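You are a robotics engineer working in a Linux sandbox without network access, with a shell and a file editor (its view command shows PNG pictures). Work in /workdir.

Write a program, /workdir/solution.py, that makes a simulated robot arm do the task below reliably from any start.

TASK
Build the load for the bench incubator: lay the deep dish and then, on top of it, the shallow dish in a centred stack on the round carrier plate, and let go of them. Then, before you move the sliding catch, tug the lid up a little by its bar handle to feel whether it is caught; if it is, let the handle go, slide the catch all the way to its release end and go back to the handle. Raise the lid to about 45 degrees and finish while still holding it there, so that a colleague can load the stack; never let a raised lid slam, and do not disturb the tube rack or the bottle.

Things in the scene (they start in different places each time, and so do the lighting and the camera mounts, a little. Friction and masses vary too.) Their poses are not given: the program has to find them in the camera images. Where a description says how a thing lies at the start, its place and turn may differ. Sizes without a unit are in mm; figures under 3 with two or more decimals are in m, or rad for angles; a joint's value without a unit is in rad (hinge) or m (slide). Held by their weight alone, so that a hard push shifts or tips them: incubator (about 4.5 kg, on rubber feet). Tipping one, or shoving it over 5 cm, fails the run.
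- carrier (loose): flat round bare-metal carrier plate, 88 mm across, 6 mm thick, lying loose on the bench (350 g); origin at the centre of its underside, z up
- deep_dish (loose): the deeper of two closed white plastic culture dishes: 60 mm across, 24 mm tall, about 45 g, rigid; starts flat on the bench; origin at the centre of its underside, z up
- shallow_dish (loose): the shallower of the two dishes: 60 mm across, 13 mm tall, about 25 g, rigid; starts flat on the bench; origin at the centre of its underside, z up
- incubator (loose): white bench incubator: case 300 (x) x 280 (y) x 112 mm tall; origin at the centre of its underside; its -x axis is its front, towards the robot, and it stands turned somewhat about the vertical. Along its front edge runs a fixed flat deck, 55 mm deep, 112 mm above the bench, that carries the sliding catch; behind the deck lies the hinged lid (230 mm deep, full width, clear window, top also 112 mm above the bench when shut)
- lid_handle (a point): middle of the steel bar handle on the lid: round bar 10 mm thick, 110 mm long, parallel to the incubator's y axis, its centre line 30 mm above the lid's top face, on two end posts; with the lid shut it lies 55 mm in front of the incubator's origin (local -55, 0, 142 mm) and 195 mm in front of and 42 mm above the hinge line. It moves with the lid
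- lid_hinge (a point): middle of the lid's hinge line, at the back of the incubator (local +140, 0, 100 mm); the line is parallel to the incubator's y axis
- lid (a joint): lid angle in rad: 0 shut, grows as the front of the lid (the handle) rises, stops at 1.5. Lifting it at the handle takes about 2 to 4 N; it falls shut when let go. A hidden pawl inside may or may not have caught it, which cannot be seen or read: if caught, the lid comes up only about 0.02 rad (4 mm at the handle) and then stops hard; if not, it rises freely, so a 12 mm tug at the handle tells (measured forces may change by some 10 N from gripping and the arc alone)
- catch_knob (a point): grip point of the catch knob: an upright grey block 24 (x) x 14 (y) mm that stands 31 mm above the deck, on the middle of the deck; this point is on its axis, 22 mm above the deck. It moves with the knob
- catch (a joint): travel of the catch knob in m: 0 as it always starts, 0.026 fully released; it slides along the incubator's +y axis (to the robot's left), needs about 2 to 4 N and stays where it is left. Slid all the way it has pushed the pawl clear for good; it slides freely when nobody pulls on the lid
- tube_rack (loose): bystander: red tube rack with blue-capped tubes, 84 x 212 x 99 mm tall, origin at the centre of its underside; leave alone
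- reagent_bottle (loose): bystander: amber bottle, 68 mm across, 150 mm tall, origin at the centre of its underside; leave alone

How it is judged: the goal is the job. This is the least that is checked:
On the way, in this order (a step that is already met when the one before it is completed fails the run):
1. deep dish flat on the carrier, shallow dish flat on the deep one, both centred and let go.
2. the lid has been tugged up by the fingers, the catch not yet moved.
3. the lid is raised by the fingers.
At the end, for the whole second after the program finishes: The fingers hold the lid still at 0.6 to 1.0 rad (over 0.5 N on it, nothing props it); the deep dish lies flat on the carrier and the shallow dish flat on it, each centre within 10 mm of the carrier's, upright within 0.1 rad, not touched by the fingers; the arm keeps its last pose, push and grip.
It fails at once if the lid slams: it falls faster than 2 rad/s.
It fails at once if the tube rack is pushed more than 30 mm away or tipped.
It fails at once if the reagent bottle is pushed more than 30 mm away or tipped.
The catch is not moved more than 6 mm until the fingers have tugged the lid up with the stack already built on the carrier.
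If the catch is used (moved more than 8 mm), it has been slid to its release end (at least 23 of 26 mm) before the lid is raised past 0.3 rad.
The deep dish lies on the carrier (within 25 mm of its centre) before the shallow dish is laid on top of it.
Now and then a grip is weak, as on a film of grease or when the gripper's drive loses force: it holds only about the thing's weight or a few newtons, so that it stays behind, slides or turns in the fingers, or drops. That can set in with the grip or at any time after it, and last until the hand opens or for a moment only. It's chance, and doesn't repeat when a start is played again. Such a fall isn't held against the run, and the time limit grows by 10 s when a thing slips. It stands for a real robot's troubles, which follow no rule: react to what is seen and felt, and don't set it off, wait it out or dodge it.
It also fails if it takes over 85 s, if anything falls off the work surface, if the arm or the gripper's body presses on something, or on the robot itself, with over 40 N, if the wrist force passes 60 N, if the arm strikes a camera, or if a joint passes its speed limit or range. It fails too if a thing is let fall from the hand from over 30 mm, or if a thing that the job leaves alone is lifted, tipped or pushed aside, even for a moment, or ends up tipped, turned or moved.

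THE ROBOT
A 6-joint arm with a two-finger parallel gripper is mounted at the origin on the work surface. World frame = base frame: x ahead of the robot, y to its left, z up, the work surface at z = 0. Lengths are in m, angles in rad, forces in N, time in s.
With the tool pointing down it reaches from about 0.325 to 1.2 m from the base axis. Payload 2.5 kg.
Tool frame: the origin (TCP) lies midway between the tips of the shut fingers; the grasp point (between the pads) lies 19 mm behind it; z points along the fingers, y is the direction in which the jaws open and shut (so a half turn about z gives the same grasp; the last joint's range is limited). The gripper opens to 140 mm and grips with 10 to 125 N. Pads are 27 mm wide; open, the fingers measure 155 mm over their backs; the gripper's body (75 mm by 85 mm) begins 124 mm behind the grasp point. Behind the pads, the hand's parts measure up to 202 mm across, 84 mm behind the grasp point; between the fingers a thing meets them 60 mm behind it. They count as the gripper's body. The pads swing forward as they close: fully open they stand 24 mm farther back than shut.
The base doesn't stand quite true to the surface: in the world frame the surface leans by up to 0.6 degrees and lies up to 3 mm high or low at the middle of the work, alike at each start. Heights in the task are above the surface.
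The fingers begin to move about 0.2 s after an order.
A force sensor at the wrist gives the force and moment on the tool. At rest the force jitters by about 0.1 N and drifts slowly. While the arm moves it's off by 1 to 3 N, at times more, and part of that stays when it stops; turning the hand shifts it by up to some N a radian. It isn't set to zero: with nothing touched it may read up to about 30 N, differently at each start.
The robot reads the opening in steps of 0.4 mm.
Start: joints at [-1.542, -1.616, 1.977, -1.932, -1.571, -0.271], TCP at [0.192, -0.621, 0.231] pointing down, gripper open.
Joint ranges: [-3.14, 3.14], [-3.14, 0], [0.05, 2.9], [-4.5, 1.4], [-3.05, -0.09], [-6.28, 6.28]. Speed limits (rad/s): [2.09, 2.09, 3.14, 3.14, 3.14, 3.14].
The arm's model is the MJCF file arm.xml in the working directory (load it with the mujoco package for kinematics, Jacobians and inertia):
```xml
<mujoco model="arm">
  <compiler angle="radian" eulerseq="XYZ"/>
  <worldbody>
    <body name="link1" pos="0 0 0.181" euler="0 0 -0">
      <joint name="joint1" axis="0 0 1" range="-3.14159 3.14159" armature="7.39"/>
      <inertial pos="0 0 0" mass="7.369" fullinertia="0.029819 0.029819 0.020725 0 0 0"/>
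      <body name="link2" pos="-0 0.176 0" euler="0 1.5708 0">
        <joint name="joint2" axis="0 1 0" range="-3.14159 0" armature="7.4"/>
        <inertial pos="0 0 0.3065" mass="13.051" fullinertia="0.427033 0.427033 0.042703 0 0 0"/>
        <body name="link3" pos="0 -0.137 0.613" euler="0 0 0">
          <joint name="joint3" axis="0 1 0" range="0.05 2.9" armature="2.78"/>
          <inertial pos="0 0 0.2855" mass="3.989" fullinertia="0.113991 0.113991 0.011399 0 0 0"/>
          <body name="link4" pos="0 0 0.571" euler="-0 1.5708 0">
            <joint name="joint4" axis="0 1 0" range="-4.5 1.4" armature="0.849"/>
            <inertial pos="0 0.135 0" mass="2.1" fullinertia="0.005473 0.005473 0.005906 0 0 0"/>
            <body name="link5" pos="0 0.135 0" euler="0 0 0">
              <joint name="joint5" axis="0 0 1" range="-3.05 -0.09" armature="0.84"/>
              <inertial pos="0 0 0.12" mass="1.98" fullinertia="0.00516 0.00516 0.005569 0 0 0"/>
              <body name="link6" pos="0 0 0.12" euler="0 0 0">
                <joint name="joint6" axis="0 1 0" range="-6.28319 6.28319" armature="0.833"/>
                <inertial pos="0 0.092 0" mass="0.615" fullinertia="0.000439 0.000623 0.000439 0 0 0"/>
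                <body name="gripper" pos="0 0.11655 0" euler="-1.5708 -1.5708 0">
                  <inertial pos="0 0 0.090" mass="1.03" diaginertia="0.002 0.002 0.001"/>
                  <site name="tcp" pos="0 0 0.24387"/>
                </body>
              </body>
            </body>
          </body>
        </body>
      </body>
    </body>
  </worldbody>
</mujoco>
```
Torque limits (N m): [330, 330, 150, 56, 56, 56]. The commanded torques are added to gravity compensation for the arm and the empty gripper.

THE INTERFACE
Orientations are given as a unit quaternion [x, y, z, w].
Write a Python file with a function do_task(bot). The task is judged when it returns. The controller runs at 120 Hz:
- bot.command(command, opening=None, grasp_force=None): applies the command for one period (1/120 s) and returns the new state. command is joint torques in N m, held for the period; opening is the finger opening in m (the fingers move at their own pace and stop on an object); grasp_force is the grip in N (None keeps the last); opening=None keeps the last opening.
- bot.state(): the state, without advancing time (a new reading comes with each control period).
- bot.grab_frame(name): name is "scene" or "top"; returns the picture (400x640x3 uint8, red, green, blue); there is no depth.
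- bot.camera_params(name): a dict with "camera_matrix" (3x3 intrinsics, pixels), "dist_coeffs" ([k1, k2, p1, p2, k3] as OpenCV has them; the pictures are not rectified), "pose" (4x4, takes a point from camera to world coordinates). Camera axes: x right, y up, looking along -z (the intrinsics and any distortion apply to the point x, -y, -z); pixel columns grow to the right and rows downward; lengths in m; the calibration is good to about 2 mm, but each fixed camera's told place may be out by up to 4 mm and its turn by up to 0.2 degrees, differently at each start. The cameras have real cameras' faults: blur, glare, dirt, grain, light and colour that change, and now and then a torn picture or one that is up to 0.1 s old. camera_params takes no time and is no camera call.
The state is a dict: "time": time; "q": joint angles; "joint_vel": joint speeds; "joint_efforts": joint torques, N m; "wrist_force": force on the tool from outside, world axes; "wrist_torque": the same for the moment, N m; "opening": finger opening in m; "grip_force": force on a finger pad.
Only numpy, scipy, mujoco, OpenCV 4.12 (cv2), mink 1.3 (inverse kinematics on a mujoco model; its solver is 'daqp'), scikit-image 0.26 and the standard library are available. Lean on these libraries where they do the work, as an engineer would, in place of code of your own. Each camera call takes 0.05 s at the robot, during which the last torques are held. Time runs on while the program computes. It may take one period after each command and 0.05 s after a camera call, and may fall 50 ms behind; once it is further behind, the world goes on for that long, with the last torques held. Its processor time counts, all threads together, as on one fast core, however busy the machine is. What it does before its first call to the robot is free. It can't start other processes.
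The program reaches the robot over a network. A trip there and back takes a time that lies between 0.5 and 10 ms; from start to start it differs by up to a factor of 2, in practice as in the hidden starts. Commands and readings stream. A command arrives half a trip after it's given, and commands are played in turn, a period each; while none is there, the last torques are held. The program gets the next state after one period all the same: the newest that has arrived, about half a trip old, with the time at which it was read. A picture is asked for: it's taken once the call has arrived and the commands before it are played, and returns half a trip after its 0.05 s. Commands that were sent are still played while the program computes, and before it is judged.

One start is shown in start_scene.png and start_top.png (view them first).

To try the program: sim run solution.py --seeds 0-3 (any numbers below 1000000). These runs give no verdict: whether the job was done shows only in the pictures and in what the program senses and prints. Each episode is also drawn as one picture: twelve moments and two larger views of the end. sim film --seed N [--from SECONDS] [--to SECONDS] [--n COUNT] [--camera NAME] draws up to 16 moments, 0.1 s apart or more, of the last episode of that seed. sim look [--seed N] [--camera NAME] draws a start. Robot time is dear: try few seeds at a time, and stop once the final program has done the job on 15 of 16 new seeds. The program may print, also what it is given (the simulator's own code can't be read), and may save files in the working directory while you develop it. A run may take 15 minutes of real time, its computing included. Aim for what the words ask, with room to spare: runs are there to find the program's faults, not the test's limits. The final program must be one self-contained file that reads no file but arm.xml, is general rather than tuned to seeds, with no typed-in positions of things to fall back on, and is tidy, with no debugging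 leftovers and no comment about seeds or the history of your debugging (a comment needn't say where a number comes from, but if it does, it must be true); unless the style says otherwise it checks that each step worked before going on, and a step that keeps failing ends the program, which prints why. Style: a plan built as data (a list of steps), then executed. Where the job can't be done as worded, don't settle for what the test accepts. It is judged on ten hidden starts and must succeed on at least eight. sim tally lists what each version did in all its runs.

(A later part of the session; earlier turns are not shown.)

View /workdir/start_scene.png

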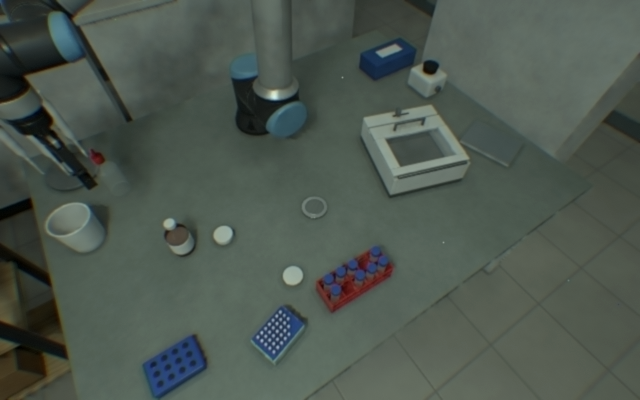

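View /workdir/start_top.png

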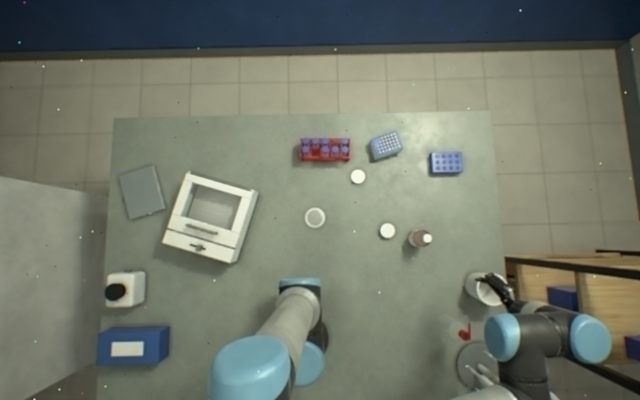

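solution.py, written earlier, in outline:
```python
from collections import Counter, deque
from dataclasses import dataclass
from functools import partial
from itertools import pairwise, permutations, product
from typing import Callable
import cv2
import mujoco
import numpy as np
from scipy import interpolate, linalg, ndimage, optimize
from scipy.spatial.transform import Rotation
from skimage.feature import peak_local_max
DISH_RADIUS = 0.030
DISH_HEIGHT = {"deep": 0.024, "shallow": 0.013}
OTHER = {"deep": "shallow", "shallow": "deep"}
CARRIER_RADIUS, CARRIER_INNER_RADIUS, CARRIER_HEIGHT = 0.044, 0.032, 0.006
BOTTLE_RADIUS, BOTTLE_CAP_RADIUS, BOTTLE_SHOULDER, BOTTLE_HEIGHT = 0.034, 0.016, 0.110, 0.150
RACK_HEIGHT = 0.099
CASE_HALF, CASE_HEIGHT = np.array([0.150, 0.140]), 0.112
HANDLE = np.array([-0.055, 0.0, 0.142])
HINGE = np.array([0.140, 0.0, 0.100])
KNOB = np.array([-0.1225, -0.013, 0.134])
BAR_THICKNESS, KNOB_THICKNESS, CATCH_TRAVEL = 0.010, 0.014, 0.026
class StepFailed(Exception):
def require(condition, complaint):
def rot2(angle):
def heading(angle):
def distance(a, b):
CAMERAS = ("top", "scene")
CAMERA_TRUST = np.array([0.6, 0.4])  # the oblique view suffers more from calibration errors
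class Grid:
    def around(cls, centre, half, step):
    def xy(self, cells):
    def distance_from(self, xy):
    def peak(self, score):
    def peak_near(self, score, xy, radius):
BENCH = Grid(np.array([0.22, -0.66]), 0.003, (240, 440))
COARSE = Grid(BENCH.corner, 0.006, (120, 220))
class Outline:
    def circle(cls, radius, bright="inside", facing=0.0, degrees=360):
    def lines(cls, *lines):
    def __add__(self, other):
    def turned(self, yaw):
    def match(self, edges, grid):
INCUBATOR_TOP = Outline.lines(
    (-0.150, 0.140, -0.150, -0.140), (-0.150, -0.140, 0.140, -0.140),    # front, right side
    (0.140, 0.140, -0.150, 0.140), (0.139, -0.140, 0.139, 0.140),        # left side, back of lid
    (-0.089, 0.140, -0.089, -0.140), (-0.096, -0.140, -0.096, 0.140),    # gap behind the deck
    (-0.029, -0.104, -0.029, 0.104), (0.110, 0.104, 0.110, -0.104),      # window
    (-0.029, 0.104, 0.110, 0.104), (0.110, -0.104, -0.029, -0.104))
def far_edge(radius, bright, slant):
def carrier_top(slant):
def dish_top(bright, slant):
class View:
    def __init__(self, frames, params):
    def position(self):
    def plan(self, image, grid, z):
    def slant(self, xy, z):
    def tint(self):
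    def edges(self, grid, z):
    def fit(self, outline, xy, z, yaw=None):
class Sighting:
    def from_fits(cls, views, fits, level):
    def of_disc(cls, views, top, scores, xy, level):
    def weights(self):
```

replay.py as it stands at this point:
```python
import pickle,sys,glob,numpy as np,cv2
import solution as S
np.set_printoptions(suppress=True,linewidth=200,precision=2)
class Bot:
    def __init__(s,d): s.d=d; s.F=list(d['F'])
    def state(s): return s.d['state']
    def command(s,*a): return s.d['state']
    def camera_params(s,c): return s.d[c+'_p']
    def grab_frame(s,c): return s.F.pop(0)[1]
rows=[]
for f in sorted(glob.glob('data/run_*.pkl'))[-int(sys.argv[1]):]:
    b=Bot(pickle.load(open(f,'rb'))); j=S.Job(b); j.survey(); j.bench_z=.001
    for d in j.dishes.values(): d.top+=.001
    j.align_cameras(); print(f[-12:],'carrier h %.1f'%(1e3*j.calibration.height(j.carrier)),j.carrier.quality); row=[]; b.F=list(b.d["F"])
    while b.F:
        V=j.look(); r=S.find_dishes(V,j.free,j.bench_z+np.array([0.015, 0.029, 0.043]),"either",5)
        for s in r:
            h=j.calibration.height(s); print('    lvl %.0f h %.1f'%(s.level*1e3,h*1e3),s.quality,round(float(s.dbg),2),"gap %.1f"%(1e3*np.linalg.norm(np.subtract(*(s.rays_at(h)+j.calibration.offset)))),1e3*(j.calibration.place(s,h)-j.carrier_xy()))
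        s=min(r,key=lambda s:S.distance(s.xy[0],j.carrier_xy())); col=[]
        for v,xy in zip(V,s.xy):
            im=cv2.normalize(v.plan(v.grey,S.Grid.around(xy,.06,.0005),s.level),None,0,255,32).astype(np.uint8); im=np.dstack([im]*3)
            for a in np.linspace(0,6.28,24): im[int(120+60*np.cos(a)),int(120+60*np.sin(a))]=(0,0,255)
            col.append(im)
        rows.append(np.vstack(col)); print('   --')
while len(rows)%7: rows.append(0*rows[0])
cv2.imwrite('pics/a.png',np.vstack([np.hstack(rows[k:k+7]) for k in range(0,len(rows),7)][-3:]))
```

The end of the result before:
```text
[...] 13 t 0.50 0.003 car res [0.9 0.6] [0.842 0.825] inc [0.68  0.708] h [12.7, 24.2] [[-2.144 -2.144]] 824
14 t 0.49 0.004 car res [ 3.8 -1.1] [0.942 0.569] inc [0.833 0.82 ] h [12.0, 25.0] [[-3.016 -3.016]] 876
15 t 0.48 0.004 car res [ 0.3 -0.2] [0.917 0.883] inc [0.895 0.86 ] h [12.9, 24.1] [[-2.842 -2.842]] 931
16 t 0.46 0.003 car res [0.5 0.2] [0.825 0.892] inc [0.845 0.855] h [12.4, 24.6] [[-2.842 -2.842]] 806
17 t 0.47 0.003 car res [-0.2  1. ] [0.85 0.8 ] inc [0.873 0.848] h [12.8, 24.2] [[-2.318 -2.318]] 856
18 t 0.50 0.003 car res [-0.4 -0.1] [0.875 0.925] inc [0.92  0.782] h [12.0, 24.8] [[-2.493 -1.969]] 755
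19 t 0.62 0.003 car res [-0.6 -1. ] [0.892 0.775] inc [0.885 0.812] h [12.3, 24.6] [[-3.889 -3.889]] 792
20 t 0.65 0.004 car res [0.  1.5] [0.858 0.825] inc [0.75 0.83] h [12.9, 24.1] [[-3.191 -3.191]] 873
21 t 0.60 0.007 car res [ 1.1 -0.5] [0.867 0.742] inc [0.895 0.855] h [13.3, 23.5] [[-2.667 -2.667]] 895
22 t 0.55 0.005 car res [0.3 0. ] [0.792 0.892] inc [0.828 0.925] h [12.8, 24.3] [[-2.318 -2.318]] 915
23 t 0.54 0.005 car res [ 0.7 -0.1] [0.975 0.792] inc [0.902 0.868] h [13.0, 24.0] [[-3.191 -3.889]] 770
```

```bash
cd /workdir; cat > mkset.py <<'E'
import pickle,sys,glob,numpy as np,cv2
import solution as S
exec(open('replay.py').read().split('rows=[]')[0].split('precision=2)')[1])
out=[]
for f in sorted(glob.glob('data/run_*.pkl')):
    b=Bot(pickle.load(open(f,'rb'))); j=S.Job(b); j.survey(); j.bench_z=.001
    for d in j.dishes.values(): d.top+=.001
    j.align_cameras(); b.F=list(b.d['F'])
    while b.F:
        V=j.look(); c=j.carrier_xy(); r=S.find_dishes(V,j.free,[.019]); n=sum(s.quality.min()>.85 and S.distance(s.xy[0],c)>.06 for s in r)
        out.append((f[-12:-4],V,c,{2:'bare',1:'deep',0:'stack'}[n]))
pickle.dump(out,open('data/set.pkl','wb')); print([(o[0],o[3]) for o in out])
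E
python mkset.py >/dev/null; cat > exp.py <<'E'
import pickle,sys,numpy as np,cv2
import solution as S
from scipy import ndimage
np.set_printoptions(suppress=True,linewidth=220,precision=1)
D=pickle.load(open('data/set.pkl','rb'))
def score(v,G,z,c,PW,IN):
    im=cv2.GaussianBlur(v.plan(v.grey,G,z),(0,0),1.0); gx,gy=np.gradient(im); g=gx+1j*gy; m=np.abs(g)
    sc=np.percentile(m,90); e=g/(m+1e-6)*(m/sc)**PW if PW>0 else g/np.hypot(m,-PW*sc)
    sl=v.slant(c,z); tw=np.arctan2(sl[1],sl[0])
    if np.linalg.norm(sl)>.42: o=S.dish_top('either',sl)
    else: o=S.Outline.circle(.03,'either')
    # linear in strength for both kinds
    s=0
    for sel,ee in ((o.signed,e),(~o.signed,e/np.sqrt(np.abs(e)+1e-6))):
        if sel.any(): s=s+S.Outline(o.points[sel],o.normals[sel],o.signed[sel]).match(ee,G)*sel.mean()
    k=S.Grid.around((0,0),.026,.001).distance_from(np.zeros(2)); k=((k>.018)&(k<IN[1])).astype(np.float32)
    return s-IN[0]*cv2.filter2D(np.abs(e).astype(np.float32),-1,k/k.sum())
def run(PW,IN,show=False):
    gaps=[];ims=[];mar=[];bare=[];good=[]
    for name,V,c,kind in D:
        G=S.Grid.around(c,.07,.001); near=G.distance_from(c)<.03; res={}
        for k,z in (('deep',.031),('stack',.044)):
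            s=[score(v,G,z,c,PW,IN) for v in V]; xy,best=G.peak(np.where(near,cv2.GaussianBlur(np.mean(s,0),(0,0),1),-9))
            res[k]=(best,xy,[G.peak_near(x,xy,.006) for x in s],z)
        if kind=='bare': bare.append(max(r[0] for r in res.values())); continue
        best,xy,pk,z=res[kind]; gaps.append(1e3*S.distance(pk[0][0],pk[1][0])); good.append(best); mar.append(best-res['deep' if kind=='stack' else 'stack'][0])
        if show:
            print(name,kind,'%.2f'%best,'%.2f %.2f'%(pk[0][1],pk[1][1]),1e3*(xy-c),1e3*(pk[0][0]-pk[1][0]),'margin %.2f'%mar[-1]); col=[]
            for v in V:
                im=np.dstack([cv2.normalize(v.plan(v.grey,S.Grid.around(xy,.05,.00066),z),None,0,255,32).astype(np.uint8)]*3)
                for a in np.linspace(0,6.28,20): cv2.circle(im,(int(76.5+45.45*np.cos(a)),int(76.5+45.45*np.sin(a))),1,(0,0,255),-1)
                col.append(im)
            ims.append(np.vstack(col))
    print(PW,IN,'gap mean %.1f max %.1f'%(np.mean(gaps),np.max(gaps)),'good min %.2f med %.2f bare max %.2f margin min %.2f'%(min(good),np.median(good),max(bare),min(mar)))
    if show:
        while len(ims)%11: ims.append(0*ims[0])
        cv2.imwrite('pics/a.png',np.vstack([np.hstack(ims[k:k+11]) for k in range(0,len(ims),11)]))
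if __name__=='__main__':
  for PW in (.3,.5,.7,-.3,-.6):
    for IN in ((0,.024),(.5,.024),(1,.024),(1,.022),(1.5,.024)): run(PW,IN)
E
python exp.py
```

```text
0.3 (0, 0.024) gap mean 1.8 max 6.4 good min 0.59 med 0.98 bare max 0.66 margin min -0.01
0.3 (0.5, 0.024) gap mean 1.8 max 7.3 good min 0.25 med 0.76 bare max 0.46 margin min -0.01
0.3 (1, 0.024) gap mean 1.6 max 6.7 good min -0.07 med 0.53 bare max 0.27 margin min 0.01
0.3 (1, 0.022) gap mean 1.6 max 6.7 good min -0.04 med 0.57 bare max 0.29 margin min 0.03
0.3 (1.5, 0.024) gap mean 1.5 max 6.7 good min -0.39 med 0.29 bare max 0.09 margin min 0.02
0.5 (0, 0.024) gap mean 2.0 max 6.7 good min 0.57 med 1.06 bare max 0.67 margin min -0.03
0.5 (0.5, 0.024) gap mean 1.9 max 7.6 good min 0.30 med 0.92 bare max 0.55 margin min -0.03
0.5 (1, 0.024) gap mean 1.7 max 7.3 good min 0.03 med 0.80 bare max 0.45 margin min -0.02
0.5 (1, 0.022) gap mean 1.8 max 10.8 good min 0.06 med 0.84 bare max 0.46 margin min 0.01
0.5 (1.5, 0.024) gap mean 1.5 max 5.0 good min -0.22 med 0.66 bare max 0.34 margin min -0.00
0.7 (0, 0.024) gap mean 2.1 max 7.3 good min 0.60 med 1.18 bare max 0.72 margin min -0.02
0.7 (0.5, 0.024) gap mean 2.0 max 8.1 good min 0.38 med 1.09 bare max 0.64 margin min -0.01
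0.7 (1, 0.024) gap mean 1.7 max 8.1 good min 0.16 med 1.01 bare max 0.57 margin min -0.01
0.7 (1, 0.022) gap mean 1.9 max 10.0 good min 0.16 med 1.04 bare max 0.59 margin min -0.00
0.7 (1.5, 0.024) gap mean 1.7 max 9.1 good min -0.06 med 0.94 bare max 0.51 margin min -0.00
-0.3 (0, 0.024) gap mean 1.9 max 6.3 good min 0.56 med 0.86 bare max 0.64 margin min 0.02
-0.3 (0.5, 0.024) gap mean 1.8 max 6.7 good min 0.27 med 0.70 bare max 0.47 margin min 0.03
-0.3 (1, 0.024) gap mean 1.7 max 6.4 good min -0.01 med 0.55 bare max 0.37 margin min 0.05
-0.3 (1, 0.022) gap mean 2.4 max 6.4 good min 0.03 med 0.61 bare max 0.40 margin min 0.07
-0.3 (1.5, 0.024) gap mean 1.5 max 5.0 good min -0.28 med 0.43 bare max 0.28 margin min 0.08
-0.6 (0, 0.024) gap mean 1.9 max 6.3 good min 0.47 med 0.79 bare max 0.54 margin min 0.01
-0.6 (0.5, 0.024) gap mean 1.8 max 7.2 good min 0.25 med 0.70 bare max 0.44 margin min -0.00
-0.6 (1, 0.024) gap mean 1.5 max 5.0 good min 0.06 med 0.61 bare max 0.39 margin min 0.02
-0.6 (1, 0.022) gap mean 1.9 max 6.0 good min 0.10 med 0.65 bare max 0.41 margin min 0.06
-0.6 (1.5, 0.024) gap mean 1.4 max 5.0 good min -0.12 med 0.52 bare max 0.34 margin min 0.05
```

```bash
cd /workdir; python -c "
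from exp import *
run(-.6,(1,.024),True)"
```

View /workdir/pics/a.png

```text
70422557 deep 0.54 0.67 0.49 [-3.  2.] [1. 1.] margin 0.37
70422557 stack 0.53 0.60 0.54 [-1.  1.] [0. 0.] margin 0.30
31555456 deep 0.76 0.80 0.80 [-1. -4.] [-1. -1.] margin 0.29
31555456 deep 0.75 0.77 0.80 [ 0. -1.] [ 0. -1.] margin 0.29
31555456 stack 0.63 0.50 0.81 [ 1. -1.] [1. 0.] margin 0.18
99560641 deep 0.06 0.17 0.13 [ 4. -5.] [-5.  0.] margin 0.02
99560641 deep 0.62 0.64 0.69 [ 0. -0.] [-3.  0.] margin 0.34
99560641 stack 0.62 0.62 0.72 [-1. -1.] [-3. -1.] margin 0.13
36167230 deep 0.59 0.43 0.81 [2. 0.] [0. 1.] margin 0.08
36167230 stack 0.57 0.39 0.81 [0. 0.] [1. 1.] margin 0.18
83153696 deep 0.63 0.72 0.59 [ 3. -1.] [0. 1.] margin 0.30
83153696 stack 0.60 0.65 0.64 [0. 0.] [1. 1.] margin 0.31
63190828 deep 0.55 0.74 0.45 [ 2. -1.] [2. 2.] margin 0.21
63190828 stack 0.57 0.67 0.56 [ 0. -1.] [1. 0.] margin 0.29
42877913 deep 0.72 0.69 0.82 [ 1. -1.] [-1. -1.] margin 0.29
42877913 stack 0.73 0.70 0.84 [ 1. -1.] [-1. -1.] margin 0.31
27441213 deep 0.66 0.55 0.84 [ 3. -2.] [-1.  2.] margin 0.24
27441213 deep 0.61 0.49 0.84 [0. 0.] [-1.  2.] margin 0.19
27441213 stack 0.58 0.40 0.84 [0. 0.] [0. 1.] margin 0.18
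27441213 stack 0.57 0.39 0.82 [0. 0.] [-1.  2.] margin 0.16
88271745 deep 0.70 0.61 0.86 [-2.  4.] [0. 1.] margin 0.33
88271745 stack 0.73 0.68 0.84 [ 2. -4.] [0. 0.] margin 0.23
88271745 stack 0.72 0.70 0.81 [1. 1.] [0. 1.] margin 0.23
58179945 deep 0.78 0.82 0.81 [ -3. -13.] [0. 2.] margin 0.35
58179945 deep 0.77 0.78 0.81 [ 3. -2.] [1. 0.] margin 0.25
58179945 stack 0.76 0.76 0.83 [-11. -18.] [0. 1.] margin 0.28
58179945 stack 0.73 0.74 0.80 [0. 0.] [0. 1.] margin 0.35
07686362 deep 0.72 0.68 0.82 [ 0. -1.] [-1.  0.] margin 0.28
07686362 stack 0.73 0.69 0.84 [ 2. -1.] [-1. -1.] margin 0.31
45526903 deep 0.61 0.43 0.85 [ 2. -1.] [0. 1.] margin 0.09
45526903 stack 0.56 0.38 0.81 [0. 0.] [1. 1.] margin 0.18
46253327 deep 0.51 0.66 0.43 [0. 0.] [-3.  2.] margin 0.30
34543564 deep 0.31 0.49 0.21 [ 2. -1.] [ 0. -1.] margin 0.21
34543564 stack 0.43 0.50 0.44 [-1. -1.] [-1.  0.] margin 0.20
34543564 stack 0.42 0.49 0.43 [-1. -1.] [-1.  0.] margin 0.20
34543564 stack 0.42 0.49 0.43 [-1. -1.] [-1.  0.] margin 0.20
-0.6 (1, 0.024) gap mean 1.5 max 5.0 good min 0.06 med 0.61 bare max 0.39 margin min 0.02
```

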